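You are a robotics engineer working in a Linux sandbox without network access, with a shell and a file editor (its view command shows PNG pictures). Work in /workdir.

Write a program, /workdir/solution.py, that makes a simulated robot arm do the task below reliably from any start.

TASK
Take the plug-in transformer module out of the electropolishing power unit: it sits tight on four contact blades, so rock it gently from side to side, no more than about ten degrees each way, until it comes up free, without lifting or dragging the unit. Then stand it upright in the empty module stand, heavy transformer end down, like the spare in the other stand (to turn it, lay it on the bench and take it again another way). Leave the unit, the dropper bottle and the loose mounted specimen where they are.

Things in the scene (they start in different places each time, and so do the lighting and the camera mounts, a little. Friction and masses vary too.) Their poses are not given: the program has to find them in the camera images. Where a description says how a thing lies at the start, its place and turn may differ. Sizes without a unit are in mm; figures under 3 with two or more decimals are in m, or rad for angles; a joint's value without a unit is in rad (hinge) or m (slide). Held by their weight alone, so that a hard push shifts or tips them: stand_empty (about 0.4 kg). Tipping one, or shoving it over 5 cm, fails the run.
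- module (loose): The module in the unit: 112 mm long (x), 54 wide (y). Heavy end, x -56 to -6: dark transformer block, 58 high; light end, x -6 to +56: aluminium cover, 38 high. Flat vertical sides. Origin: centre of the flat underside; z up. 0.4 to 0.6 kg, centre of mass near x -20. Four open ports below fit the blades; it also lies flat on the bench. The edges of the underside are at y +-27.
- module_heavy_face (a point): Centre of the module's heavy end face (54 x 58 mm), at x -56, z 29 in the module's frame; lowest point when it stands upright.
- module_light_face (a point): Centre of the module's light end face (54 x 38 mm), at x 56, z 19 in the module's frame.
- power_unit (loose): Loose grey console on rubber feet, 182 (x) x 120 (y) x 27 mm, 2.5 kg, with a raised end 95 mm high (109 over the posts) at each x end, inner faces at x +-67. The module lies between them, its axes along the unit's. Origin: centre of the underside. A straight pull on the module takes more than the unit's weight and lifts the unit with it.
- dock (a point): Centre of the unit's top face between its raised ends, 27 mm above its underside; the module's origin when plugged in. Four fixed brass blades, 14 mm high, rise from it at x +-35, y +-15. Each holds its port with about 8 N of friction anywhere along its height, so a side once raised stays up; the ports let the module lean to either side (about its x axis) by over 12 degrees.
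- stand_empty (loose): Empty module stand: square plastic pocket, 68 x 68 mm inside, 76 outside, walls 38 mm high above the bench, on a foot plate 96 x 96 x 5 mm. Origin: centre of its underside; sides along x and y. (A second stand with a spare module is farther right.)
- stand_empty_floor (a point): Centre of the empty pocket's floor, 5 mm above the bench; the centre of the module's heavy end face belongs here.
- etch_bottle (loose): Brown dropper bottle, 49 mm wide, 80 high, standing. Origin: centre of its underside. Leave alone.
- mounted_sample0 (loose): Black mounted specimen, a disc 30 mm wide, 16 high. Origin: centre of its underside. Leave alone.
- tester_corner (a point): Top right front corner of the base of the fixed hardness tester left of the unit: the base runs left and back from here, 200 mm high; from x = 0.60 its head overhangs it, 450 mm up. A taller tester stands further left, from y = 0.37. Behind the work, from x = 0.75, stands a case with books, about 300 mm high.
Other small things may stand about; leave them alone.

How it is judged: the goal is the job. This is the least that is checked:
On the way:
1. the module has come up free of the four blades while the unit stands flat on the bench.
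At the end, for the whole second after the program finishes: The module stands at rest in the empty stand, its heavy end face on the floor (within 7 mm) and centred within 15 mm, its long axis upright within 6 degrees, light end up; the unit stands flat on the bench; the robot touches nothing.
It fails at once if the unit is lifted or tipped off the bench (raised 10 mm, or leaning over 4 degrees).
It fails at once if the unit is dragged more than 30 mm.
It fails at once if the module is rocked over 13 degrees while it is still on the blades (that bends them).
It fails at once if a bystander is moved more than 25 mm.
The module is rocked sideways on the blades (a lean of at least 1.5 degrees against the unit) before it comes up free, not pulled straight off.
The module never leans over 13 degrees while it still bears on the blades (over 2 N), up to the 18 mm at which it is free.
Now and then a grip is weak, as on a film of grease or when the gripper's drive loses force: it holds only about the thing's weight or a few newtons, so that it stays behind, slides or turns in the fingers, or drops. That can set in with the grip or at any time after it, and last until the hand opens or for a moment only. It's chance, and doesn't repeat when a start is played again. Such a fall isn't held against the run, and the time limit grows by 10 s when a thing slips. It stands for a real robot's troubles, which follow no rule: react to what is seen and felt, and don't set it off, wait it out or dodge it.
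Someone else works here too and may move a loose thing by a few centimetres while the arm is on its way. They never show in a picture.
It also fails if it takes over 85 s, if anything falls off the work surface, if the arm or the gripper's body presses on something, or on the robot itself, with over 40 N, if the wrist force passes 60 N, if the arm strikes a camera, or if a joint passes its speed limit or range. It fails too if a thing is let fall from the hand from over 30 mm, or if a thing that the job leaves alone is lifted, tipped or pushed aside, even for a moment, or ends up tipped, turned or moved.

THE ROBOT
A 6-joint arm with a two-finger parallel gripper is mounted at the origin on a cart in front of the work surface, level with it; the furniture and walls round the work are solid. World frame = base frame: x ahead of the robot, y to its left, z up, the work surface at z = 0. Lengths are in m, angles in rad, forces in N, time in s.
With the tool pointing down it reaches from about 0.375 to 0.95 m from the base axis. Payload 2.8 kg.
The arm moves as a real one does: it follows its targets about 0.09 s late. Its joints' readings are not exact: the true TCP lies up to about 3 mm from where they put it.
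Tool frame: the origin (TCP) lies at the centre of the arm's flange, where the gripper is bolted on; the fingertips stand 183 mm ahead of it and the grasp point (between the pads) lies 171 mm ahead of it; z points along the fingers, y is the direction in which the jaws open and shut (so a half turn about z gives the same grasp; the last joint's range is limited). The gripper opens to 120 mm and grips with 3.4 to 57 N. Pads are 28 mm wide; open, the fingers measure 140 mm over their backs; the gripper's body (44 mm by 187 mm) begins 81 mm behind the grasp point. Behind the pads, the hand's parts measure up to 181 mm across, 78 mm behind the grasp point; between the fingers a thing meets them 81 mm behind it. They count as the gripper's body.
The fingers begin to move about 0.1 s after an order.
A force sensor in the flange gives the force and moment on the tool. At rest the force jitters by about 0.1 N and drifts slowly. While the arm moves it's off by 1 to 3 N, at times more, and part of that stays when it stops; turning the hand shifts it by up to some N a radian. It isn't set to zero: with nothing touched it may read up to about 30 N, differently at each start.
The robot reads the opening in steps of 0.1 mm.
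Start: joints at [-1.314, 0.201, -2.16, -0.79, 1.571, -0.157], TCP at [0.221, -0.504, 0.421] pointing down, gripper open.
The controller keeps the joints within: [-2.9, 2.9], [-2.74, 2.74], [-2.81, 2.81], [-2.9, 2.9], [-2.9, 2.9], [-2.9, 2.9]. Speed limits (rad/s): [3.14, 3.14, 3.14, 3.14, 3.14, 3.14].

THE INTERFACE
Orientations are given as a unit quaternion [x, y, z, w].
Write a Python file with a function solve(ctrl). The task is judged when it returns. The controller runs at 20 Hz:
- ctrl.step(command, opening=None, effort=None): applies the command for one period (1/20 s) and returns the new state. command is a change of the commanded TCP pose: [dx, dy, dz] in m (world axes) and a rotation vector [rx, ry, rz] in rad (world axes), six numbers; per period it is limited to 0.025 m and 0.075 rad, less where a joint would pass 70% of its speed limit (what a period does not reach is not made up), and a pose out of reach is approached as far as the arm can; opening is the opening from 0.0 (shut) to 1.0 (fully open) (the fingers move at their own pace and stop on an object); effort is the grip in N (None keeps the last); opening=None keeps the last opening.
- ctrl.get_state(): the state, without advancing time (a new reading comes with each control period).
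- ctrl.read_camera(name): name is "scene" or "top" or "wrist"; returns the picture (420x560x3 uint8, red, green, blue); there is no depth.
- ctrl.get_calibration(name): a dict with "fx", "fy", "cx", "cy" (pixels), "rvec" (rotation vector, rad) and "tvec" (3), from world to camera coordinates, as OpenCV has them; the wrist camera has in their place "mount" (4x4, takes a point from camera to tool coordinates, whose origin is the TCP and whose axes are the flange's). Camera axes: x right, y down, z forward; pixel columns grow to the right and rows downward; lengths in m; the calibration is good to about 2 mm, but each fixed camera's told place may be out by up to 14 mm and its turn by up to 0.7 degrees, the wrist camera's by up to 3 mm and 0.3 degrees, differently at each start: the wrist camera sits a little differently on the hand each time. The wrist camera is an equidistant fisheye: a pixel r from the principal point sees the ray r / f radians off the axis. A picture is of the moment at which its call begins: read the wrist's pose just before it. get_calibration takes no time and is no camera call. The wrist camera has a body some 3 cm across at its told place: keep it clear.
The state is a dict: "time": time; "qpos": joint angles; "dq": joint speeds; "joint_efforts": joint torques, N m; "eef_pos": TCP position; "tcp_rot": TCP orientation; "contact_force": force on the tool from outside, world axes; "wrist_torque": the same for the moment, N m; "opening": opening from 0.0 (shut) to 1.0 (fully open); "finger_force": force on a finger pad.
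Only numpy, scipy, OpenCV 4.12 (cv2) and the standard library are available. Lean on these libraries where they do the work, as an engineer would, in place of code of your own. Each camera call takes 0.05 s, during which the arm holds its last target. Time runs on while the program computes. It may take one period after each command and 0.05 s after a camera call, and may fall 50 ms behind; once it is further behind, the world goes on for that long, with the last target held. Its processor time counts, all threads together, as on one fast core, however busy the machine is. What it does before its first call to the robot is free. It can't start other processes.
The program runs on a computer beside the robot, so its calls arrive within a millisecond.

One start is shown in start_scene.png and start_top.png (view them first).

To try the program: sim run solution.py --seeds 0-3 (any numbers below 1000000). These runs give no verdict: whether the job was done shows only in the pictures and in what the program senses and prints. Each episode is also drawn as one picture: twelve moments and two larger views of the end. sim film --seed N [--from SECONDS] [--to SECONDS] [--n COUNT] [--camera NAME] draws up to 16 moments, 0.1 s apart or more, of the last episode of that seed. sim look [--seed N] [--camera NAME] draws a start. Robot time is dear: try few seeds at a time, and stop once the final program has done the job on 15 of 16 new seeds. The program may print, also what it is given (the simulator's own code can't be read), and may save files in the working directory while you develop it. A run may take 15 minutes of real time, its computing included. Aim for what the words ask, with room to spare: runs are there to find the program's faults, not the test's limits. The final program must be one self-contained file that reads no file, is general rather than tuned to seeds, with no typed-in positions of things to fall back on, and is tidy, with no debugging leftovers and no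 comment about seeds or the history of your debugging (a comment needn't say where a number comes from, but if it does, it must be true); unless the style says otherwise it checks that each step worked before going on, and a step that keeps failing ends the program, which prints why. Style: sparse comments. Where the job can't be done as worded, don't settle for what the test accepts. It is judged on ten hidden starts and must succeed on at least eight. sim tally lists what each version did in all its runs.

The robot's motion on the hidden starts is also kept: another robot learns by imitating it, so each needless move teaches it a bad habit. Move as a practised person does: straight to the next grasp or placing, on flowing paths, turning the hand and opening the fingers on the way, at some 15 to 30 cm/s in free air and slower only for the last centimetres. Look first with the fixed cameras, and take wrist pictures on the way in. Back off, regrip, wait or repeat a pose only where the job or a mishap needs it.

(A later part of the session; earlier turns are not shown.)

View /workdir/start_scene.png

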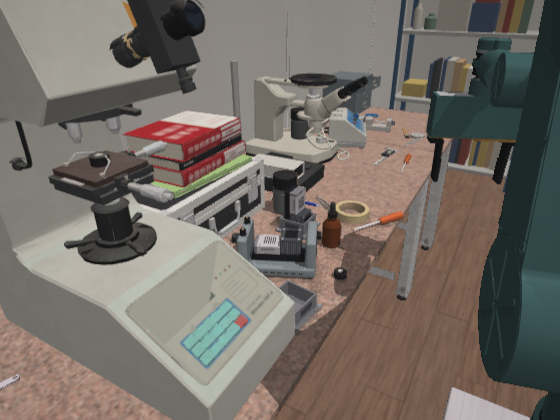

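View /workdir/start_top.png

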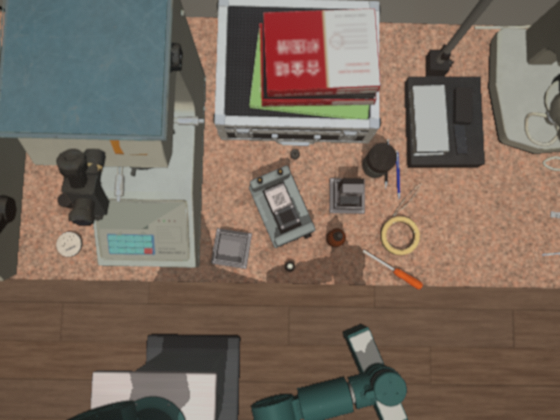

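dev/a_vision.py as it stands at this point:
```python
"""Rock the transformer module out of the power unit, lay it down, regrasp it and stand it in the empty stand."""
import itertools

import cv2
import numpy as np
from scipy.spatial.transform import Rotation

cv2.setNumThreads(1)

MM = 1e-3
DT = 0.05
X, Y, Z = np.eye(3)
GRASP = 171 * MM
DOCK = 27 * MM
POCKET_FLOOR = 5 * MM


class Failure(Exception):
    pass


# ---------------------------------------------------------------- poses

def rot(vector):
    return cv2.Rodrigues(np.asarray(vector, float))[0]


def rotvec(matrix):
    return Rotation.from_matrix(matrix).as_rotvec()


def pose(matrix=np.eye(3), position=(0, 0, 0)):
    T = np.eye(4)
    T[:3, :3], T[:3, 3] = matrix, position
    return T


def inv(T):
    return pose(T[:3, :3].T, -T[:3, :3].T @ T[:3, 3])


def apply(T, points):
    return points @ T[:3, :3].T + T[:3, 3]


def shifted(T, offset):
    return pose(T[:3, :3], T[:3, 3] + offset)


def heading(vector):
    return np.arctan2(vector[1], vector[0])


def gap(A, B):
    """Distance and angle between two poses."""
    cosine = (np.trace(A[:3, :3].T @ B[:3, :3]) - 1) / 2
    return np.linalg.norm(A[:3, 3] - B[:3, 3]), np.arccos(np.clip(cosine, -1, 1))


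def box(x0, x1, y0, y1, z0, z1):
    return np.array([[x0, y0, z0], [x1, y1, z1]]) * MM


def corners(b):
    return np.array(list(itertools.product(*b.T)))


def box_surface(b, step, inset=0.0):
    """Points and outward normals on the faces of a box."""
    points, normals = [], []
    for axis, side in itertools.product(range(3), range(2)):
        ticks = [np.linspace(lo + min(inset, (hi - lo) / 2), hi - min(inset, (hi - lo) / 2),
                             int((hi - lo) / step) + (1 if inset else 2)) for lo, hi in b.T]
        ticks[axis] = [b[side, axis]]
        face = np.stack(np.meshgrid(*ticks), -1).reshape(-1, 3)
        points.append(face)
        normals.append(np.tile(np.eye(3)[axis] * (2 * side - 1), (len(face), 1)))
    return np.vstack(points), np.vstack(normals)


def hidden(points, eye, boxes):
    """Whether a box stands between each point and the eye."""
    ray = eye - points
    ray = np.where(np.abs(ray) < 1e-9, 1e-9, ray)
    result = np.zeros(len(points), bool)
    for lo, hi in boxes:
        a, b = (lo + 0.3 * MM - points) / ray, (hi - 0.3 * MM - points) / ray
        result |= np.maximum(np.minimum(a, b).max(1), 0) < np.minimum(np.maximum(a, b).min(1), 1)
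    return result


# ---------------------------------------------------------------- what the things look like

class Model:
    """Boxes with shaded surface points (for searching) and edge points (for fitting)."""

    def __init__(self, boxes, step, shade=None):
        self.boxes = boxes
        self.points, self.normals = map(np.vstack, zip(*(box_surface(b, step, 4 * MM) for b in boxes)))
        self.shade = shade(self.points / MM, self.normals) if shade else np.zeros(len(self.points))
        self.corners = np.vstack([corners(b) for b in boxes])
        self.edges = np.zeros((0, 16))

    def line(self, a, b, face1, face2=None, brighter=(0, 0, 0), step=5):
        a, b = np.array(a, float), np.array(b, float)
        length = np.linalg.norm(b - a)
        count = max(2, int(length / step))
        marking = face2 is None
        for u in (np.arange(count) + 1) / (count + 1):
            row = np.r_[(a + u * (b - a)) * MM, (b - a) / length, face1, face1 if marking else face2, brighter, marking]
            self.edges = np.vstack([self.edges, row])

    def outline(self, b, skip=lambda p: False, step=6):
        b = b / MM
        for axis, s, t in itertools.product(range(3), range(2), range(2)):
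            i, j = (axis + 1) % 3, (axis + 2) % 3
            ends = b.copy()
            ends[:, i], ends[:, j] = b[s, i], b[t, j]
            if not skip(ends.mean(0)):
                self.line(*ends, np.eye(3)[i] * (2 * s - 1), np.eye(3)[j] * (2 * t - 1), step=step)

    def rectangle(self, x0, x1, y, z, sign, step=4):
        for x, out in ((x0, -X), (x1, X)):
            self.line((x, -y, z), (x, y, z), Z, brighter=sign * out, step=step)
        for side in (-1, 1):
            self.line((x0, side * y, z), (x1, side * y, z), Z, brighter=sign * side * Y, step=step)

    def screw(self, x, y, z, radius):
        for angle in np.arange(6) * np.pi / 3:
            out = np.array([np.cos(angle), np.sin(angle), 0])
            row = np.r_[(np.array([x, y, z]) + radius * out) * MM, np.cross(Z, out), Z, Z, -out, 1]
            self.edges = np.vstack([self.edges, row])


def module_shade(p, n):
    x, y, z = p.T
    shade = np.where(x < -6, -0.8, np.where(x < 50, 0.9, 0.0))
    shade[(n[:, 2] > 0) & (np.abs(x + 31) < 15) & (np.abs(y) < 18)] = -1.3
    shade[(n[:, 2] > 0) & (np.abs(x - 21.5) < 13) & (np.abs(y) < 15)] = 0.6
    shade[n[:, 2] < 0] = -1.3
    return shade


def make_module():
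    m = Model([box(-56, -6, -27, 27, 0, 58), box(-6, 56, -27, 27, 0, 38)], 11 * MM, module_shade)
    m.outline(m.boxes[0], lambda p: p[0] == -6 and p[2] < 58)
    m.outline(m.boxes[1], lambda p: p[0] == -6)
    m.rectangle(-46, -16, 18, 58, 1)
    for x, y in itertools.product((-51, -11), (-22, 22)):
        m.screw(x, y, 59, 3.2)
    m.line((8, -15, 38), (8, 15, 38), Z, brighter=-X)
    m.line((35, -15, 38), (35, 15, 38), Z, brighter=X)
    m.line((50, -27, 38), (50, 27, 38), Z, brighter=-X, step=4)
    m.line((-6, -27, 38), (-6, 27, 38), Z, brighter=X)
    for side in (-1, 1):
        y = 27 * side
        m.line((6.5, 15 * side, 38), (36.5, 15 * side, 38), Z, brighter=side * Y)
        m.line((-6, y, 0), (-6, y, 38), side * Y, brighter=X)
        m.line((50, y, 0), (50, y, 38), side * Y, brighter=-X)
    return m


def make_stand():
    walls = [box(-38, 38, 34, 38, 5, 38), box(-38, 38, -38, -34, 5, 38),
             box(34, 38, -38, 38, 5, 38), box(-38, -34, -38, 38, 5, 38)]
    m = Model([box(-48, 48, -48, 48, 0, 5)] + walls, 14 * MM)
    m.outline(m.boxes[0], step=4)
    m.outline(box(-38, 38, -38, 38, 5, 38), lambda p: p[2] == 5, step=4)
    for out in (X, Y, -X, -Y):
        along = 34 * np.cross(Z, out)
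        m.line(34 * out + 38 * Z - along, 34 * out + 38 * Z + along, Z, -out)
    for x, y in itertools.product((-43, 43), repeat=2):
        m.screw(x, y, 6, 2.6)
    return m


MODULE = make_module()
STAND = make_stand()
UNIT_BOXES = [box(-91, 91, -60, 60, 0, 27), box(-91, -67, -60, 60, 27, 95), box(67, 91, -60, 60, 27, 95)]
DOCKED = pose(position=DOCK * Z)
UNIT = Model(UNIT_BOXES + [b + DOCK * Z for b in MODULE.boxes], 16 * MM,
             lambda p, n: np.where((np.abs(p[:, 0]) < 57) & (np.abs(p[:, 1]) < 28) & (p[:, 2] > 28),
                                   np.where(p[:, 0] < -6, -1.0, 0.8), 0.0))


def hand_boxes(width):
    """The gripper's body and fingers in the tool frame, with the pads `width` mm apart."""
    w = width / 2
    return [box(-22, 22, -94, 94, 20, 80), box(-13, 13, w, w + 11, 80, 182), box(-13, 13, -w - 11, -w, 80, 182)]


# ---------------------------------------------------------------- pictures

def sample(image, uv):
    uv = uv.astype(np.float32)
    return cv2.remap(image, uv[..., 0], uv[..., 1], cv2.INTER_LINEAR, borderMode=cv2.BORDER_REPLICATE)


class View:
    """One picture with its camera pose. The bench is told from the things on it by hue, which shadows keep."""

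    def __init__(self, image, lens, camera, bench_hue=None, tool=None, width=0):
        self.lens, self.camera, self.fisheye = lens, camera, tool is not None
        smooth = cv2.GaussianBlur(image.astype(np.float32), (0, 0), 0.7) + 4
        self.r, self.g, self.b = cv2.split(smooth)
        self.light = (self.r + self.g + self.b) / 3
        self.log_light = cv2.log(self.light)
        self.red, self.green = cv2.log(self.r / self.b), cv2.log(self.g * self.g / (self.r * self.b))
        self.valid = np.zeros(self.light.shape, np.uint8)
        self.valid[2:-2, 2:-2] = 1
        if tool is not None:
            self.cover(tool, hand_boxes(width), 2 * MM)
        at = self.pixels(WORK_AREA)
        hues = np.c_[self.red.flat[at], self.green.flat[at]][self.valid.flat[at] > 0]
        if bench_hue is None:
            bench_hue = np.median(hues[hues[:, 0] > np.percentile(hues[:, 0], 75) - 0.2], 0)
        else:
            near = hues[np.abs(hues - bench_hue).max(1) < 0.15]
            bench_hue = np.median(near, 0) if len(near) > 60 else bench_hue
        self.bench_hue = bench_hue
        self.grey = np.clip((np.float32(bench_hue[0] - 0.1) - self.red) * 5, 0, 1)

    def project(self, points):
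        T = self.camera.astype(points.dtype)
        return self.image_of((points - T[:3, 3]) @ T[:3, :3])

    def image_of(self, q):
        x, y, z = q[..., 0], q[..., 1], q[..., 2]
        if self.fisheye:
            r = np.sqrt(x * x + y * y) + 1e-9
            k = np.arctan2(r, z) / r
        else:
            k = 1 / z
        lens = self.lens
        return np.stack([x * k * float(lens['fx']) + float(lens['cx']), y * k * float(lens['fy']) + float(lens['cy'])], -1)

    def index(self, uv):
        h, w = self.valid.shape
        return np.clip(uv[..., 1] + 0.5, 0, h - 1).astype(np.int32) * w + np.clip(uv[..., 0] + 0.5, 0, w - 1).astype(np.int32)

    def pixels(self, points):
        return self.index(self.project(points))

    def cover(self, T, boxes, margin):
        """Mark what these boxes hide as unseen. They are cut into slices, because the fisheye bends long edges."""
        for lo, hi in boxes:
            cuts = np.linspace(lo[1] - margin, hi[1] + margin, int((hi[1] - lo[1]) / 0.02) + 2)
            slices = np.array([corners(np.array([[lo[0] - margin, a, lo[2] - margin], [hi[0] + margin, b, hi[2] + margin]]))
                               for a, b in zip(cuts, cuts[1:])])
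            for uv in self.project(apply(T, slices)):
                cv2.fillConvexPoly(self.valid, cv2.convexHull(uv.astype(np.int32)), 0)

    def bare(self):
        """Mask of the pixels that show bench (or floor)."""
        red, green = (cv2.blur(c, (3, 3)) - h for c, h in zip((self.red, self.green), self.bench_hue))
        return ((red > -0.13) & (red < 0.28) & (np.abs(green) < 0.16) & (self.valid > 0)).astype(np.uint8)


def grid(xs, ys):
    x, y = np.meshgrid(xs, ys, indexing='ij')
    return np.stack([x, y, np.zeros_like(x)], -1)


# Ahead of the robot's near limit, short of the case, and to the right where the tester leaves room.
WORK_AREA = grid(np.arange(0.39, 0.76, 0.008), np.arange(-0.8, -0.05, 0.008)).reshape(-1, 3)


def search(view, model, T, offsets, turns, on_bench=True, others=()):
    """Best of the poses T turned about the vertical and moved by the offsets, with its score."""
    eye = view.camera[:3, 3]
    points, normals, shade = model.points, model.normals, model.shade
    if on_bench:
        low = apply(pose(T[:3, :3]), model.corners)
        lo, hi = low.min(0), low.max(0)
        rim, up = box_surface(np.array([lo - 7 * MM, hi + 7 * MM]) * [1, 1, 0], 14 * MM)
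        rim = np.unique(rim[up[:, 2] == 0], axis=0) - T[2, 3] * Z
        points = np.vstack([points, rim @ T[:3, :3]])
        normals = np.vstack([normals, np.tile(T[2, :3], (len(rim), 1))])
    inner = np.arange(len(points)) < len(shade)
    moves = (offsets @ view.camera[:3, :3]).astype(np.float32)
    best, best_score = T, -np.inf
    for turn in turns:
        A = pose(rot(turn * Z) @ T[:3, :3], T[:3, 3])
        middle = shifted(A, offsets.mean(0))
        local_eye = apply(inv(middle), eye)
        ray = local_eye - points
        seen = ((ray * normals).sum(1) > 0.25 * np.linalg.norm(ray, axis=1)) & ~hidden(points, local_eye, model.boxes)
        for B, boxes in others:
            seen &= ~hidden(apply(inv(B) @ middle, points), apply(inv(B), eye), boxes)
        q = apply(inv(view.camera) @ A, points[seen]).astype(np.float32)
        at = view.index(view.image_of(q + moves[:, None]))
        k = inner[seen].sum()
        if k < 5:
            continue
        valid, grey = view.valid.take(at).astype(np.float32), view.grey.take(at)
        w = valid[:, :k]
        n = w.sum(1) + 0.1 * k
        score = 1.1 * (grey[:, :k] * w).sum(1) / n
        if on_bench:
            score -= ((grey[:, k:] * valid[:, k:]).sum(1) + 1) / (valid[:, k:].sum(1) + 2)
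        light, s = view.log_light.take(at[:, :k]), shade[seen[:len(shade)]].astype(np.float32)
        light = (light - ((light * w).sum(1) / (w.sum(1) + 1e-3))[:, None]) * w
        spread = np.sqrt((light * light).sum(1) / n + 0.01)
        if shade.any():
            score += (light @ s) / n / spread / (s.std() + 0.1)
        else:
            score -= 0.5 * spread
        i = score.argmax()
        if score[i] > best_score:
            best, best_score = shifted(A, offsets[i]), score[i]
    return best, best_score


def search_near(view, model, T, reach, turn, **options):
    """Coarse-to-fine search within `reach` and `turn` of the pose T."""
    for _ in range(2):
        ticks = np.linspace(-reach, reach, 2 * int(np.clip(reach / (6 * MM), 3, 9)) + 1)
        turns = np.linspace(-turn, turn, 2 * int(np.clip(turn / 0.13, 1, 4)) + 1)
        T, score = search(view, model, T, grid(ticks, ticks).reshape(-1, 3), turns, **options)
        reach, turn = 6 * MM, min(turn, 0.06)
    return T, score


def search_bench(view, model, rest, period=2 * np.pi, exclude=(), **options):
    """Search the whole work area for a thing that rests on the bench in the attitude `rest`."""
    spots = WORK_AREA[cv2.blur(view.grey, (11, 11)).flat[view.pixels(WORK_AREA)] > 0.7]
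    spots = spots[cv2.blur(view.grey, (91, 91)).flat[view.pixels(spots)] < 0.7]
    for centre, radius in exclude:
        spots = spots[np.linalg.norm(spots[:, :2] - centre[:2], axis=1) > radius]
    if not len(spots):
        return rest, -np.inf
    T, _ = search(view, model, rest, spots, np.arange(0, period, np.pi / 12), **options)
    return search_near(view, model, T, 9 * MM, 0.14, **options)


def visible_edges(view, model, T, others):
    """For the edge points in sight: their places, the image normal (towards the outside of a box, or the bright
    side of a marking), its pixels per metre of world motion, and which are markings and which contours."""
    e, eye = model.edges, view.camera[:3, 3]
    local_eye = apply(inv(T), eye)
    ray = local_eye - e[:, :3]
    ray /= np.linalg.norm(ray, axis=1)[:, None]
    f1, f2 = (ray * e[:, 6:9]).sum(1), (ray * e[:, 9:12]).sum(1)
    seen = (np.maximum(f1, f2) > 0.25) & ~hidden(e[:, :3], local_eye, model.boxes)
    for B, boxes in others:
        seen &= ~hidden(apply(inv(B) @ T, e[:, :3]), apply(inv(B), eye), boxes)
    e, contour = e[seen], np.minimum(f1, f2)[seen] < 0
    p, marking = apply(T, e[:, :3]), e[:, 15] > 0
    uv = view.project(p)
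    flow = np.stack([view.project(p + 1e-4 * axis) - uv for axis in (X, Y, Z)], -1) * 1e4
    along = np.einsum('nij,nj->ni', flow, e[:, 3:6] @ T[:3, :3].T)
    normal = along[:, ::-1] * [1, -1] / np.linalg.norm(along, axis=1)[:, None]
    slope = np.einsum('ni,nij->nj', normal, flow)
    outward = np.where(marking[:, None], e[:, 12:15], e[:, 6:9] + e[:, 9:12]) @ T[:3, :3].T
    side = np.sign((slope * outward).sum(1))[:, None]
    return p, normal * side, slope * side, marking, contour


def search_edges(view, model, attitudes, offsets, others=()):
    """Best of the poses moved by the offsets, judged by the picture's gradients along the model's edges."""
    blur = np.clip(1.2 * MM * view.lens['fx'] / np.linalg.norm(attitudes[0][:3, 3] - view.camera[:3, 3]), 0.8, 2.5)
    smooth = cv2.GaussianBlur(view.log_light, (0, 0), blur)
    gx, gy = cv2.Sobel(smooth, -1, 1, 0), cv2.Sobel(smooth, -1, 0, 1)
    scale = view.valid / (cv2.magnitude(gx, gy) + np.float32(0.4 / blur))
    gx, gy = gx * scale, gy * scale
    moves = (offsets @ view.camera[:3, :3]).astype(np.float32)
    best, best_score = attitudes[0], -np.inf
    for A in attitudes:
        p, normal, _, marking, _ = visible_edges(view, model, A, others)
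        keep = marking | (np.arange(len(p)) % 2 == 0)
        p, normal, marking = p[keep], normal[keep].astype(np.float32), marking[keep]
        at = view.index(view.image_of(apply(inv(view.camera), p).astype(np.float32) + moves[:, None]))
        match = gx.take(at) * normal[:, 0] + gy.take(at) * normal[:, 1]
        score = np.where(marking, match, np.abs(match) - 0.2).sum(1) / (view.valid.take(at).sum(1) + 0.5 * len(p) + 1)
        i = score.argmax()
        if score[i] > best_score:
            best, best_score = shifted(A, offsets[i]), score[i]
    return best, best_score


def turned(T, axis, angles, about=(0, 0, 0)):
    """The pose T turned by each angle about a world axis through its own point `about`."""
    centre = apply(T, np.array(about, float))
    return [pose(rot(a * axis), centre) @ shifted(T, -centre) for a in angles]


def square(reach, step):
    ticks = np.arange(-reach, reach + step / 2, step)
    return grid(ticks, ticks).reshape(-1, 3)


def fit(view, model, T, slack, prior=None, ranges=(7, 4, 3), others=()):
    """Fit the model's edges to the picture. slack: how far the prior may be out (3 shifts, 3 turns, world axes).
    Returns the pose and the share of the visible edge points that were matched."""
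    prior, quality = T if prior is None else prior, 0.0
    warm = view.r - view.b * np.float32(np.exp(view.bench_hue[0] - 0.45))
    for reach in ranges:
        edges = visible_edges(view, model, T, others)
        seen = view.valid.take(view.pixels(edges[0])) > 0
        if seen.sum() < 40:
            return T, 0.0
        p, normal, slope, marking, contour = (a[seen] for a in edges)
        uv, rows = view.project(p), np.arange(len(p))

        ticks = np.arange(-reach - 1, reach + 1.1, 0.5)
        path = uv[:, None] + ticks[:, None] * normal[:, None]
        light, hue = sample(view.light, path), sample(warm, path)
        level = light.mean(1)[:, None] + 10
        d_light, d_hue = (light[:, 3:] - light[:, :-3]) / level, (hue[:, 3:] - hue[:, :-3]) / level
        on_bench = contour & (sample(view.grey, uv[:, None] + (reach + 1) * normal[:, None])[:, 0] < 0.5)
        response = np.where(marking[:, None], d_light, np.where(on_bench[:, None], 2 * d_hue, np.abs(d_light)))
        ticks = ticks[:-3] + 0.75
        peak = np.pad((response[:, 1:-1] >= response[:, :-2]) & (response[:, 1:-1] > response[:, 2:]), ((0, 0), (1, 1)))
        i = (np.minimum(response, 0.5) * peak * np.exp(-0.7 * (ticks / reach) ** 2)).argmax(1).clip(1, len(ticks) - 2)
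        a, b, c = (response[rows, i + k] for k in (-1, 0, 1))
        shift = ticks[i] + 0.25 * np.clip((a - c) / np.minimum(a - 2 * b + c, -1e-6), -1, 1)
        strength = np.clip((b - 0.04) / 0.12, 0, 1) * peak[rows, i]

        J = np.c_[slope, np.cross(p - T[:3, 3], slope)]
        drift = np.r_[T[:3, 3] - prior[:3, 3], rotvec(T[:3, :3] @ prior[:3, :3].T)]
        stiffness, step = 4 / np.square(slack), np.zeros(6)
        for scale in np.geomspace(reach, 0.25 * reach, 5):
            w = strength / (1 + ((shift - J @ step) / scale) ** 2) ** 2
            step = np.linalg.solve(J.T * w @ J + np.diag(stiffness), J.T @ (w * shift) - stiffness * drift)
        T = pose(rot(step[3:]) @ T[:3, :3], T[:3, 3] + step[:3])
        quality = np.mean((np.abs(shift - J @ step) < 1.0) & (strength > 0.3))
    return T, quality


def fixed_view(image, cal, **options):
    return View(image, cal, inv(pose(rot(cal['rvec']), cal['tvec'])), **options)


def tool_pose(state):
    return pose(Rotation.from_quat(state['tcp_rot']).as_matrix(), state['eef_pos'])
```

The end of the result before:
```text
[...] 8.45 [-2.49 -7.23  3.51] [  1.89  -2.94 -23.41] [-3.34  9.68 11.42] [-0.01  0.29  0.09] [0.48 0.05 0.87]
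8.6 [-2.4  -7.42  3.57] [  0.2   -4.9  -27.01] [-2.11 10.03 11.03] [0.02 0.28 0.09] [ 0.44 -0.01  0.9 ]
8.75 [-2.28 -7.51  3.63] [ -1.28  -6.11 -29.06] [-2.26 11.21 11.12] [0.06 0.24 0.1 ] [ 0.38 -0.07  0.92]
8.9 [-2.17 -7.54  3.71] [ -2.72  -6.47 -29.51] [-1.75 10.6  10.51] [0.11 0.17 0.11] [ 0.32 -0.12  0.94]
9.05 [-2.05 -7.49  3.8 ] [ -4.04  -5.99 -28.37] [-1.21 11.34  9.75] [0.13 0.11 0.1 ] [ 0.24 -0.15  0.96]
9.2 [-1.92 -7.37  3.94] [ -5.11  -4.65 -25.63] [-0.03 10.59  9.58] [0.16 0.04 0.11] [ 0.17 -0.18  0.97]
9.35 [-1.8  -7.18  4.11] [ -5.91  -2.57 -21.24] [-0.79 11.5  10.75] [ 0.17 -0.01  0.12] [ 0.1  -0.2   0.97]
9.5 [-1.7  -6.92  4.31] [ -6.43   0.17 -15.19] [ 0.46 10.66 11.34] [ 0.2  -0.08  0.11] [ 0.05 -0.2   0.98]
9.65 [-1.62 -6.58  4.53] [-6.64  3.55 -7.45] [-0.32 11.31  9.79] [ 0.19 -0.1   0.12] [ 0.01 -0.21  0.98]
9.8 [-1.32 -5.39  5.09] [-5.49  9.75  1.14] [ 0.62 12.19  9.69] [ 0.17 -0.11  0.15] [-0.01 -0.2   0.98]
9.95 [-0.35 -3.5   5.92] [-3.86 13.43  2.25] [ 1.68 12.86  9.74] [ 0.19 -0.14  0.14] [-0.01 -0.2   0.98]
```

```bash
cd /workdir; cat > dev/b_motion.py <<'E'
from a_vision import *
from scipy.ndimage import gaussian_filter1d
#BODY

# ---------------------------------------------------------------- the arm

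# A hand pose is six numbers: the grasp point, then yaw, pitch and roll from pointing straight down.
DOWN = np.diag([1.0, -1.0, -1.0])
METRIC = np.array([1, 1, 1, 0.21, 0.21, 0.21])
SHOULDER, SIDESTEP, UPPER_ARM, FOREARM, WRIST, FLANGE = 0.3299, 0.0862, 0.4193, 0.369, 0.1999, 0.0574
JOINT_RANGE = np.array([2.9, 2.74, 2.81, 2.9, 2.9, 2.9])
LAG = 0.083


def tool_of(hand):
    """Tool frames for one hand pose or an array of them."""
    hand = np.asarray(hand)
    T = np.zeros(hand.shape[:-1] + (4, 4))
    T[..., :3, :3] = Rotation.from_euler('ZYX', hand[..., 3:]).as_matrix() @ DOWN
    T[..., :3, 3] = hand[..., :3] - GRASP * T[..., :3, 2]
    T[..., 3, 3] = 1
    return T


def hand_of(T):
    """The inverse of tool_of, with the yaw on the turn that the last joint can reach."""
    point = T[..., :3, 3] + GRASP * T[..., :3, 2]
    angles = Rotation.from_matrix(T[..., :3, :3] @ DOWN).as_euler('ZYX')
    q = joints(T)[0]
    middle = q[..., 0] - q[..., 5]
    angles[..., 0] = middle + (angles[..., 0] - middle + np.pi) % (2 * np.pi) - np.pi
    return np.concatenate([point, angles], -1)


def joints(T):
    """Joint angles for tool frames, and the wrist's centre, its link's direction, the sideways axis and the elbow."""
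    x, y, z = T[..., :3, 0], T[..., :3, 1], T[..., :3, 2]
    centre = T[..., :3, 3] - FLANGE * z
    q1 = np.arctan2(centre[..., 1], centre[..., 0]) - np.arcsin(np.minimum(SIDESTEP / np.hypot(centre[..., 0], centre[..., 1]), 1))
    out = np.stack([np.cos(q1), np.sin(q1), 0 * q1], -1)
    side = np.cross(Z, out)
    link = np.cross(z, side)
    link /= np.linalg.norm(link, axis=-1, keepdims=True) + 1e-9
    r, h = ((centre - WRIST * link) * out).sum(-1), (centre - WRIST * link)[..., 2] - SHOULDER
    bend = np.arccos(np.clip((r * r + h * h - UPPER_ARM ** 2 - FOREARM ** 2) / (2 * UPPER_ARM * FOREARM), -1, 1))
    q2 = np.arctan2(r, h) - np.arctan2(FOREARM * np.sin(bend), UPPER_ARM + FOREARM * np.cos(bend))
    q4 = np.arctan2((link * out).sum(-1), link[..., 2]) - q2 - bend
    q5 = np.arccos(np.clip(-(z * side).sum(-1), -1, 1))
    q6 = np.arctan2(-(y * link).sum(-1), (x * link).sum(-1))
    elbow = SHOULDER * Z + UPPER_ARM * (np.sin(q2)[..., None] * out + np.cos(q2)[..., None] * Z)
    return np.stack([q1, q2, -bend, q4, q5, q6], -1), centre, link, side, elbow


def smooth_path(stops, step=4 * MM, rounding=0.018):
    """Evenly spaced hand poses along the stops, with the corners rounded."""
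    stops = np.array(stops)
    s = np.r_[0, np.cumsum(np.linalg.norm(np.diff(stops, axis=0) * METRIC, axis=1) + 1e-9)]
    ticks = np.linspace(0, s[-1], int(s[-1] / step) + 3)
    path = np.stack([np.interp(ticks, s, column) for column in stops.T], 1)
    pad = len(path) - 1
    path = np.pad(path, ((pad, pad), (0, 0)), 'reflect', reflect_type='odd')
    return gaussian_filter1d(path, min(rounding / ticks[1], pad / 4), axis=0)[pad:-pad]


def timing(path, final_speed=0.0, speed=0.28, acceleration=0.8):
    """Time at each pose of the path, and the length still to go from it."""
    moves = np.diff(path, axis=0) * METRIC
    ds = np.linalg.norm(moves, axis=1) + 1e-9
    left = np.r_[np.cumsum(ds[::-1])[::-1], 0]
    bend = np.linalg.norm(np.diff(moves / ds[:, None], axis=0), axis=1) / ds[1:]
    joint_rate = np.abs(np.diff(np.unwrap(joints(tool_of(path))[0], axis=0), axis=0)).max(1) / ds
    v = np.minimum(speed, 0.035 + 4 * left)
    v[1:-1] = np.minimum(v[1:-1], np.sqrt(1.3 * acceleration / (bend + 1e-6)))
    v[1:] = np.minimum(v[1:], 1.8 / (joint_rate + 1e-6))
    v[0], v[-1] = 0, final_speed
    for i in range(len(ds)):
        v[i + 1] = min(v[i + 1], np.sqrt(v[i] ** 2 + 2 * acceleration * ds[i]))
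    for i in reversed(range(len(ds))):
        v[i] = min(v[i], np.sqrt(v[i + 1] ** 2 + 2 * acceleration * ds[i]))
    return np.r_[0, np.cumsum(2 * ds / (v[1:] + v[:-1]))], left


class Arm:
    """Steers the hand to absolute poses and takes out the arm's sag while it moves freely."""

    def __init__(self, ctrl):
        self.ctrl = ctrl
        self.state = ctrl.get_state()
        self.sent = self.tool
        self.hand = hand_of(self.tool)
        self.history = [(self.time, self.sent)]
        self.sag = np.zeros(6)
        self.zero = self.state['contact_force']
        self.forces = [self.zero]

    @property
    def time(self):
        return self.state['time']

    @property
    def tool(self):
        return tool_pose(self.state)

    @property
    def width(self):
        return self.state['opening'] * 120

    def force(self, count=1):
        return np.mean(self.forces[-count:], 0) - self.zero

    def tare(self, count=3):
        self.zero = np.mean(self.forces[-count:], 0)

    def step(self, hand=None, width=None, effort=None, free=False):
        self.hand = self.hand if hand is None else np.array(hand)
        T = tool_of(self.hand)
        move = T[:3, 3] - self.sag[:3] - self.sent[:3, 3]
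        turn = rotvec(rot(-self.sag[3:]) @ T[:3, :3] @ self.sent[:3, :3].T)
        share = 1 / max(1, np.linalg.norm(move) / 0.024, np.linalg.norm(turn) / 0.074)
        before, self.sent = self.sent, pose(rot(share * turn) @ self.sent[:3, :3], self.sent[:3, 3] + share * move)
        self.state = self.ctrl.step(share * np.r_[move, turn], None if width is None else width / 120, effort)
        self.history = self.history[-8:] + [(self.time - DT + 1e-6, before), (self.time, self.sent)]
        self.forces = self.forces[-9:] + [self.state['contact_force']]
        if free:
            now = self.tool
            errors = np.array([np.r_[now[:3, 3] - S[:3, 3], rotvec(now[:3, :3] @ S[:3, :3].T)] for _, S in self.history])
            times = [t for t, _ in self.history]
            self.sag += 0.2 * ([np.interp(self.time - LAG, times, column) for column in errors.T] - self.sag)

    def picture(self, name):
        """A picture and the state at its moment."""
        state = self.ctrl.get_state()
        image = self.ctrl.read_camera(name)
        self.state = self.ctrl.get_state()
        return image, state
E
cat > dev/probe2_main.py <<'E'

import pickle,os,glob
def solve(ctrl):
    arm=Arm(ctrl);cal={n:ctrl.get_calibration(n) for n in('top','wrist')}
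    D=dict(cal=cal,pics=[],log=[])
    im,s=arm.picture('top');D['top']=im
    top=fixed_view(im,cal['top']);U,_=search_bench(top,UNIT,pose())
    def wrist():
        im,s=arm.picture('wrist');T=tool_pose(s);D['pics'].append((s,im))
        return View(im,cal['wrist'],T@cal['wrist']['mount'],top.bench_hue,T,s['opening']*120)
    def grasp(M):
        c=[hand_of(M@tool_of([-.018,0,.03,a,0,0])) for a in(np.pi,0)]
        return c[0] if abs(joints(tool_of(c[0]))[0][5])<2.7 else c[1]
    def run(stops,looks=(),width=None,free=True):
        nonlocal U,M
        path=smooth_path(stops);ts,left=timing(path);looks=list(looks);corr=np.zeros(6);want=np.zeros(6);t=0
        while t<ts[-1]:
            t+=DT
            if looks and np.interp(t,ts,left)<looks[0]:
                looks.pop(0);v=wrist();U2,sc=search_near(v,UNIT,U,.04,.15)
                M2,_=search_edges(v,MODULE,turned(U2@DOCKED,Z,np.arange(-2,3)*.06),square(.018,.003),[(U2,UNIT_BOXES)])
                M2,q=fit(v,MODULE,M2,[.01,.01,.005,.003,.003,.1],others=[(U2,UNIT_BOXES)]);print(arm.time,round(q,2),M2[:3,3].round(4),rotvec(M2[:3,:3]).round(3))
                if q>.55: M=M2;U=M@inv(DOCKED);want=grasp(M)-path[-1]
            corr+=.25*(want-corr)
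            arm.step(np.array([np.interp(t,ts,c) for c in path.T])+corr,width,free=free);D['log'].append(('m',arm.state,arm.hand))
    M=U@DOCKED;g=grasp(M)
    run([arm.hand,g+[0,0,.12,0,0,0],g],[.2,.11,.05],80)
    for i in range(3): arm.step(free=True)
    arm.tare();print('err',(hand_of(arm.tool)-arm.hand).round(4),arm.time)
    jaw=arm.tool[:3,1]
    for i in range(16):
        h=arm.hand.copy();h[:3]+=jaw*np.clip(arm.force()@jaw*4e-5,-1e-3,1e-3)
        arm.step(h,0,10 if i<10 else 57);print(round(arm.time,2),round(arm.width,1),round(arm.state['finger_force'],1),(arm.force()@M[:3,:3]).round(1))
    v=wrist();M2,q=fit(v,MODULE,M,[.005]*3+[.05]*3);H=inv(arm.tool)@M2;print(q,H.round(4))
    T0=tool_of(arm.hand);ax,ay=M[:3,0],M[:3,1];piv=M[:3,3]+.010*Z;dz=0;dy=0;prev=0;tq0=arm.state['wrist_torque']
    for i in range(1,100):
        th=np.radians(7)*np.sin(2*np.pi*i/32);F=arm.force()
        dz+=max(-3e-4,.011*abs(th-prev)+np.clip((13+F[2])*3e-5,-5e-4,3e-4));dy+=np.clip(F@ay*3e-5,-5e-4,5e-4);prev=th
        A=pose(rot(th*ax),piv+dy*ay)@shifted(T0,-piv+0*Z);A=shifted(A,dz*rot(th*ax)@Z)
        arm.step(hand_of(A));Tm=arm.tool@H;Tq=arm.state['wrist_torque']-tq0+np.cross(arm.tool[:3,3]-Tm[:3,3],arm.force())
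        print(i,'th %.1f dz %.1f dy %.1f'%(np.degrees(th),dz*1e3,dy*1e3),(apply(inv(M2),Tm[:3,3])*1e3).round(1),np.degrees(rotvec(M2[:3,:3].T@Tm[:3,:3])).round(1),(arm.force()@M[:3,:3]).round(1),(Tq@M[:3,:3]).round(2),round(arm.width,1))
        if i%16==8:
            v=wrist();M3,q=fit(v,MODULE,arm.tool@H,[.005]*3+[.05]*3);print('   inhand',round(q,2),(apply(inv(arm.tool@H),M3[:3,3])*1e3).round(1),np.degrees(gap(arm.tool@H,M3)[1]).round(1))
        if dz>.026:break
    h=hand_of(shifted(T0,.05*Z));run([arm.hand,h],free=False)
    for i in range(5):arm.step()
    print('weight',arm.force(3));wrist();D['top2']=arm.picture('top')[0];D['H']=H
    pickle.dump(D,open(f'data/p2_{len(glob.glob("data/p2_*"))}.pkl','wb'))
E
cat > dev/cat.sh <<'E'
#!/bin/bash
cat dev/a_vision.py; for f in "$@"; do if grep -q '^#BODY' $f; then sed '1,/^#BODY/d' $f; else cat $f; fi; done
E
chmod +x dev/cat.sh; sed -i 's/^from scipy.spatial.transform import Rotation/from scipy.ndimage import gaussian_filter1d\nfrom scipy.spatial.transform import Rotation/' dev/a_vision.py
dev/cat.sh dev/b_motion.py dev/probe2_main.py > dev/probe2.py
cd dev; python3 -c "
from b_motion import *
import pickle
D=pickle.load(open('../data/p1_9764.pkl','rb'))
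print(max(np.abs(joints(tool_pose(l[0]))[0]-l[0]['qpos']).max() for l in D['log']))
T=tool_pose(D['log'][130][0]);print(np.abs(tool_of(hand_of(T))-T).max(),hand_of(T))"; cd ..; sim run dev/probe2.py --seeds 2
```

```text
0.00046635403710859613
3.3306690738754696e-16 [ 0.49071852 -0.44317431  0.12431987 -0.65877548  0.30432397  0.29102016]
seed 2: ran (10.0 s, 0.1 s of it while the program computed)
  peaks (forces smoothed over 0.04 s; joint_speed as a share of its limit): {'wrist_N': 14.73, 'joint_speed': 0.24}; upsets: ['stand_empty was moved 19 mm at 2.8 s']
  printed:
    1.75 0.74 [ 0.4976 -0.2704  0.0233] [ 0.    -0.    -2.935]
    2.2 0.89 [ 0.4965 -0.2722  0.0232] [-0.    -0.    -2.935]
    2.5 0.86 [ 0.4961 -0.2726  0.0234] [-1.000e-03 -0.000e+00 -2.935e+00]
    err [-0.0016 -0.0004 -0.0008 -0.0014  0.0018  0.0001] 3.25
    3.3 80.0 0.0 [-0.1  0.2  0.3]
    3.35 80.0 0.0 [-0.2  0.2  0.1]
    3.4 73.8 0.0 [-0.4  0.   0. ]
    3.45 62.3 0.0 [-0.1  0.   0. ]
    3.5 54.0 10.0 [ 0.2 -0.6  1.5]
    3.55 54.0 10.0 [ 0.1 -0.5  1. ]
    3.6 54.0 10.0 [ 0.2 -0.9  1.1]
    3.65 54.0 10.0 [ 0.2 -0.8  0.9]
    3.7 54.0 10.0 [ 0.3 -0.9  1.3]
    3.75 54.0 10.0 [ 0.3 -1.   1.4]
    3.8 53.7 57.0 [ 0.1 -1.   1.5]
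    3.85 53.7 57.0 [ 0.1 -1.1  1.3]
    3.9 53.7 57.0 [ 0.2 -0.9  1.2]
    3.95 53.7 57.0 [ 0.1 -1.   1.4]
    4.0 53.7 57.0 [ 0.1 -1.   1.4]
    4.05 53.7 57.0 [ 0.2 -0.8  1.4]
    0.7380952380952381 [[-1.000e+00 -4.100e-03  3.900e-03 -1.660e-02]
     [-4.200e-03  1.000e+00 -3.900e-03 -3.000e-04]
     [-3.900e-03 -3.900e-03 -1.000e+00  1.985e-01]
     [ 0.000e+00  0.000e+00  0.000e+00  1.000e+00]]
    1 th 1.4 dz 0.6 dy -0.0 [-0. -0.  0.] [0. 0. 0.] [-0.1 -1.3  0.7] [0.18 0.03 0.03] 53.7
    2 th 2.7 dz 1.1 dy -0.1 [0.1 0.1 0.1] [0.3 0.2 0. ] [-2.  -4.6 -0.3] [-0.15 -0.06  0.1 ] 53.7
    3 th 3.9 dz 1.6 dy -0.2 [0.2 0.4 0.5] [ 1.3  0.3 -0.1] [-3.8 -5.5 -0.2] [-0.18 -0.33  0.12] 53.7
    4 th 4.9 dz 2.2 dy -0.4 [0.3 0.7 1.1] [ 2.5  0.3 -0. ] [-4.5 -4.6  0.4] [-0.23 -0.41  0.1 ] 53.7
    5 th 5.8 dz 2.6 dy -0.5 [0.3 0.9 1.6] [ 3.7  0.3 -0. ] [-4.  -4.6  0.9] [-0.16 -0.33  0.13] 53.7
    6 th 6.5 dz 3.0 dy -0.6 [0.4 1.1 2.1] [ 4.8  0.3 -0. ] [-4.8 -3.5  0.6] [-0.1  -0.38  0.12] 53.7
    7 th 6.9 dz 3.4 dy -0.7 [0.4 1.2 2.6] [5.6 0.3 0. ] [-5.  -3.3 -0.4] [ 0.1  -0.3   0.11] 53.7
    8 th 7.0 dz 3.7 dy -0.8 [0.4 1.3 2.9] [6.2 0.2 0. ] [-5.3 -2.5 -2.4] [ 0.24 -0.12  0.16] 53.7
       inhand 0.7 [-0.   0.1 -0.2] 0.3
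    9 th 6.9 dz 4.1 dy -0.9 [0.6 1.3 3.2] [6.7 0.2 0. ] [-6.3  0.8 -5.9] [ 0.23 -0.07  0.11] 53.7
    10 th 6.5 dz 4.4 dy -0.9 [0.6 1.3 3.2] [6.7 0.2 0. ] [-6.5  0.8 -6.7] [ 0.2  -0.11  0.11] 53.7
    11 th 5.8 dz 4.7 dy -0.9 [0.6 1.3 3.2] [6.7 0.2 0. ] [-6.3  0.8 -5.6] [ 0.24 -0.02  0.14] 53.7
    12 th 4.9 dz 5.1 dy -0.8 [0.7 1.2 3.2] [6.6 0.1 0. ] [-7.3  4.1 -2. ] [0.58 0.09 0.07] 53.7
    13 th 3.9 dz 5.6 dy -0.7 [1.2 0.7 3.1] [ 6. -0.  0.] [-7.5  6.1 -1.2] [0.64 0.11 0.12] 53.7
    14 th 2.7 dz 6.1 dy -0.5 [ 1.5 -0.1  2.9] [ 5.  -0.1  0.1] [-6.6  6.  -2.5] [0.64 0.1  0.12] 53.7
    15 th 1.4 dz 6.7 dy -0.4 [ 1.7 -0.7  2.8] [ 3.9 -0.2  0.1] [-6.3  6.2 -4.2] [0.54 0.17 0.12] 53.7
    16 th 0.0 dz 7.2 dy -0.2 [ 1.9 -1.3  2.7] [ 2.5 -0.2  0.1] [-6.1  5.2 -5.6] [0.58 0.18 0.14] 53.7
    17 th -1.4 dz 7.7 dy -0.0 [ 2.  -1.8  2.8] [ 1.1 -0.3  0.1] [-6.3  4.  -7.7] [0.68 0.19 0.15] 53.7
    18 th -2.7 dz 8.1 dy 0.1 [ 2.  -2.1  3.1] [-0.3 -0.3  0.1] [-6.   3.5 -7. ] [0.6  0.28 0.13] 53.7
    19 th -3.9 dz 8.5 dy 0.2 [ 2.  -2.4  3.3] [-1.7 -0.3  0.1] [-6.9  3.5 -7.8] [0.38 0.08 0.13] 53.7
    20 th -4.9 dz 8.8 dy 0.3 [ 2.  -2.7  3.5] [-3.  -0.3  0. ] [-5.7  2.3 -6.5] [0.42 0.28 0.13] 53.7
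    21 th -5.8 dz 9.2 dy 0.4 [ 2.  -2.9  3.8] [-4.2 -0.3  0. ] [-5.8  0.8 -6.8] [0.55 0.25 0.14] 53.7
    22 th -6.5 dz 9.5 dy 0.4 [ 2.  -3.1  4. ] [-5.3 -0.3  0. ] [-6.2  0.4 -6.8] [0.57 0.22 0.15] 53.7
    23 th -6.9 dz 9.8 dy 0.4 [ 2.  -3.2  4.2] [-6.1 -0.3  0. ] [-6.1 -0.4 -7.5] [0.65 0.24 0.18] 53.7
    24 th -7.0 dz 10.0 dy 0.4 [ 2.  -3.3  4.3] [-6.7 -0.3 -0. ] [-6.1 -0.  -7.8] [0.61 0.3  0.14] 53.7
       inhand 0.74 [ 0.   0.1 -0.1] 0.4
    25 th -6.9 dz 10.1 dy 0.4 [ 2.1 -3.3  4.5] [-7.2 -0.3 -0. ] [-7.   0.7 -9.1] [0.61 0.27 0.12] 53.7
    26 th -6.5 dz 10.3 dy 0.4 [ 2.1 -3.3  4.5] [-7.2 -0.3 -0. ] [-6.7  1.2 -9.2] [0.68 0.37 0.12] 53.7
    27 th -5.8 dz 10.6 dy 0.5 [ 2.1 -3.3  4.5] [-7.2 -0.3 -0. ] [-6.8  1.1 -9.1] [0.64 0.34 0.11] 53.7
    28 th -4.9 dz 10.9 dy 0.5 [ 2.  -3.3  4.5] [-7.1 -0.2 -0. ] [ -6.   -3.2 -11.2] [0.47 0.15 0.17] 53.7
    29 th -3.9 dz 11.1 dy 0.4 [ 2.5 -2.9  4.9] [-6.5 -0.2 -0.1] [ -6.6  -3.8 -14.6] [0.45 0.16 0.23] 53.7
    30 th -2.7 dz 11.3 dy 0.3 [ 3.4 -2.   6.1] [-5.5 -0.3 -0.1] [ -4.8  -2.7 -13.7] [0.31 0.01 0.24] 53.7
    31 th -1.4 dz 11.5 dy 0.2 [ 3.8 -1.2  7.4] [-4.3 -0.3 -0.2] [ -2.8  -2.4 -13.5] [0.2  0.13 0.15] 53.7
    32 th -0.0 dz 11.8 dy 0.1 [ 3.8 -0.8  8.1] [-3.  -0.3 -0.2] [ -3.1  -2.1 -13.1] [0.32 0.06 0.15] 53.7
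    33 th 1.4 dz 12.0 dy 0.1 [ 3.8 -0.6  8.6] [-1.6 -0.3 -0.1] [ -2.5  -1.2 -12.5] [0.2  0.16 0.14] 53.7
    34 th 2.7 dz 12.3 dy 0.0 [ 3.7 -0.3  9. ] [-0.2 -0.3 -0.1] [ -2.1  -1.6 -11.6] [0.36 0.17 0.13] 53.7
    35 th 3.9 dz 12.6 dy -0.0 [ 3.7 -0.1  9.5] [ 1.2 -0.3 -0.1] [ -2.   -1.1 -11.4] [0.31 0.09 0.14] 53.7
    36 th 4.9 dz 12.8 dy -0.1 [3.7 0.1 9.9] [ 2.5 -0.3 -0.1] [ -1.9  -0.4 -10.5] [0.27 0.09 0.12] 53.7
    37 th 5.8 dz 13.1 dy -0.1 [ 3.6  0.2 10.3] [ 3.7 -0.3 -0.1] [-1.  -0.4 -9.5] [0.37 0.26 0.15] 53.7
    38 th 6.5 dz 13.3 dy -0.1 [ 3.6  0.6 11.1] [ 4.8 -0.3  0. ] [ 1.6 -1.2 -7.7] [0.5  0.11 0.26] 53.7
    39 th 6.9 dz 13.5 dy -0.1 [ 3.5  0.8 11.4] [ 5.7 -0.3 -0. ] [-0.5 -1.8 -4.8] [ 0.29 -0.17  0.25] 53.7
    40 th 7.0 dz 13.8 dy -0.2 [ 3.8  0.8 11.6] [ 6.3 -0.3 -0. ] [-0.6  0.4 -6.7] [ 0.38 -0.11  0.22] 53.7
       inhand 0.73 [-0. -0. -0.] 0.4
    41 th 6.9 dz 14.0 dy -0.2 [ 3.6  0.7 12.1] [ 6.8 -0.3 -0.1] [-0.1  2.6 -8.9] [ 0.17 -0.16  0.12] 53.7
    42 th 6.5 dz 14.2 dy -0.1 [ 3.4  0.6 12.3] [ 6.9 -0.3 -0.1] [ 0.9  2.  -8.2] [ 0.23 -0.11  0.16] 53.7
    43 th 5.8 dz 14.5 dy -0.0 [ 3.3  0.6 12.3] [ 6.8 -0.3 -0.1] [ 1.4  2.  -7.1] [ 0.12 -0.03  0.14] 53.7
    44 th 4.9 dz 14.8 dy 0.0 [ 3.3  0.  11.9] [ 6.6 -0.4 -0.1] [ 1.4  5.2 -3.1] [0.16 0.   0.13] 53.7
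    45 th 3.9 dz 15.3 dy 0.2 [ 3.3 -3.1 10.8] [ 5.6 -0.5  0.1] [ 2.6  2.6 -3.7] [0.36 0.22 0.18] 53.7
    46 th 2.7 dz 15.9 dy 0.3 [ 3.3 -3.7 10.8] [ 4.8 -0.6  0.3] [ 1.8  4.  -5.4] [0.47 0.05 0.38] 53.7
    47 th 1.4 dz 16.3 dy 0.4 [ 3.2 -3.8 11.1] [ 3.6 -0.6  0.2] [ 3.2  3.7 -5.4] [0.41 0.33 0.33] 53.7
    48 th 0.0 dz 16.8 dy 0.5 [ 1.7 -4.  11.9] [ 2.3 -0.4  0.3] [-2.1  2.1 -4.4] [ 0.45 -0.02  0.29] 53.7
    49 th -1.4 dz 17.3 dy 0.6 [ 1.5 -4.1 12.6] [ 1.  -0.4  0.2] [-0.5  1.4 -5.2] [ 0.41 -0.04  0.22] 53.7
    50 th -2.7 dz 17.8 dy 0.6 [ 1.9 -4.1 12.6] [-0.4 -0.5  0.2] [-1.   0.9 -5.3] [ 0.45 -0.22  0.22] 53.7
    51 th -3.9 dz 18.3 dy 0.6 [ 2.  -4.1 12.9] [-1.8 -0.5  0.2] [-0.5  0.3 -5.2] [ 0.36 -0.2   0.18] 53.7
    52 th -4.9 dz 18.7 dy 0.6 [ 1.9 -4.1 13.3] [-3.1 -0.5  0.1] [-0.2 -0.3 -4.3] [ 0.38 -0.06  0.16] 53.7
    53 th -5.8 dz 19.2 dy 0.6 [ 1.9 -3.9 13.7] [-4.2 -0.5  0.1] [ 0.8 -0.6 -4.9] [0.43 0.11 0.15] 53.7
    54 th -6.5 dz 19.5 dy 0.6 [ 2.  -3.5 14.2] [-5.2 -0.5  0.1] [ 0.5 -0.7 -4.8] [0.49 0.05 0.15] 53.7
    55 th -6.9 dz 19.9 dy 0.6 [ 1.9 -3.1 14.7] [-6.  -0.5  0.1] [ 0.3  0.1 -4.5] [0.34 0.01 0.13] 53.7
    56 th -7.0 dz 20.1 dy 0.6 [ 1.9 -2.9 15.1] [-6.6 -0.5  0.1] [ 0.8 -0.1 -4.5] [0.4  0.11 0.11] 53.7
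       inhand 0.72 [ 0.   0.1 -0.2] 0.5
    57 th -6.9 dz 20.4 dy 0.6 [ 1.7 -2.3 16.1] [-7.1 -0.4  0. ] [ 0.3 -0.9 -4.5] [0.53 0.03 0.14] 53.7
    58 th -6.5 dz 20.7 dy 0.6 [ 1.3 -1.4 17.1] [-7.  -0.4  0. ] [ 1.3 -0.4 -4.3] [0.51 0.25 0.08] 53.7
    59 th -5.8 dz 21.1 dy 0.6 [ 1.  -1.1 17.8] [-7.  -0.3  0. ] [ 1.8 -0.6 -4.4] [0.5  0.32 0.1 ] 53.7
    60 th -4.9 dz 21.6 dy 0.5 [ 0.5 -0.4 18.5] [-6.7 -0.2  0.1] [ 0.3 -2.2 -5.7] [0.5  0.06 0.17] 53.7
    61 th -3.9 dz 22.0 dy 0.5 [ 0.4  3.7 20.7] [-5.7 -0.1 -0.1] [ 1.  -0.7 -5.3] [0.56 0.15 0.11] 53.7
    62 th -2.7 dz 22.4 dy 0.5 [ 0.1  6.3 23. ] [-4.5  0.1 -0.2] [ 0.9  1.  -3.9] [0.39 0.1  0.11] 53.7
    63 th -1.4 dz 23.0 dy 0.5 [-0.3  5.7 24.1] [-3.5  0.2 -0.2] [ 0.2 -0.2 -5.6] [0.31 0.03 0.13] 53.7
    64 th -0.0 dz 23.4 dy 0.5 [ 0.   5.3 25.5] [-2.2  0.2 -0.2] [ 1.2 -0.8 -5.9] [0.38 0.09 0.14] 53.7
    65 th 1.4 dz 23.9 dy 0.5 [-0.7  5.9 27.6] [-0.8  0.4 -0.2] [ 0.9  0.5 -3.8] [0.24 0.17 0.11] 53.7
    66 th 2.7 dz 24.4 dy 0.5 [-1.3  5.8 28.7] [ 0.6  0.4 -0.2] [-0.1  0.3 -3.8] [ 0.25 -0.01  0.14] 53.7
    67 th 3.9 dz 25.0 dy 0.5 [-1.1  5.  28.9] [ 1.9  0.4 -0.1] [ 1.   0.1 -5.3] [0.2  0.14 0.15] 53.7
    68 th 4.9 dz 25.4 dy 0.5 [-0.9  4.1 29. ] [ 3.1  0.4 -0.1] [ 0.3 -0.4 -5.9] [ 0.3  -0.02  0.15] 53.7
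    69 th 5.8 dz 25.8 dy 0.5 [-1.   3.6 29.3] [ 4.2  0.4 -0.1] [ 0.3 -0.4 -5.6] [ 0.29 -0.    0.15] 53.7
    70 th 6.5 dz 26.1 dy 0.5 [-1.1  3.1 29.6] [ 5.2  0.4 -0.1] [ 0.9 -0.9 -5.1] [0.36 0.12 0.16] 53.7
    weight [ 0.01190994 -0.16551334 -5.26757679]
seed 2 drawn, picture: /workdir/pics/film_5_2.png
1 run
```

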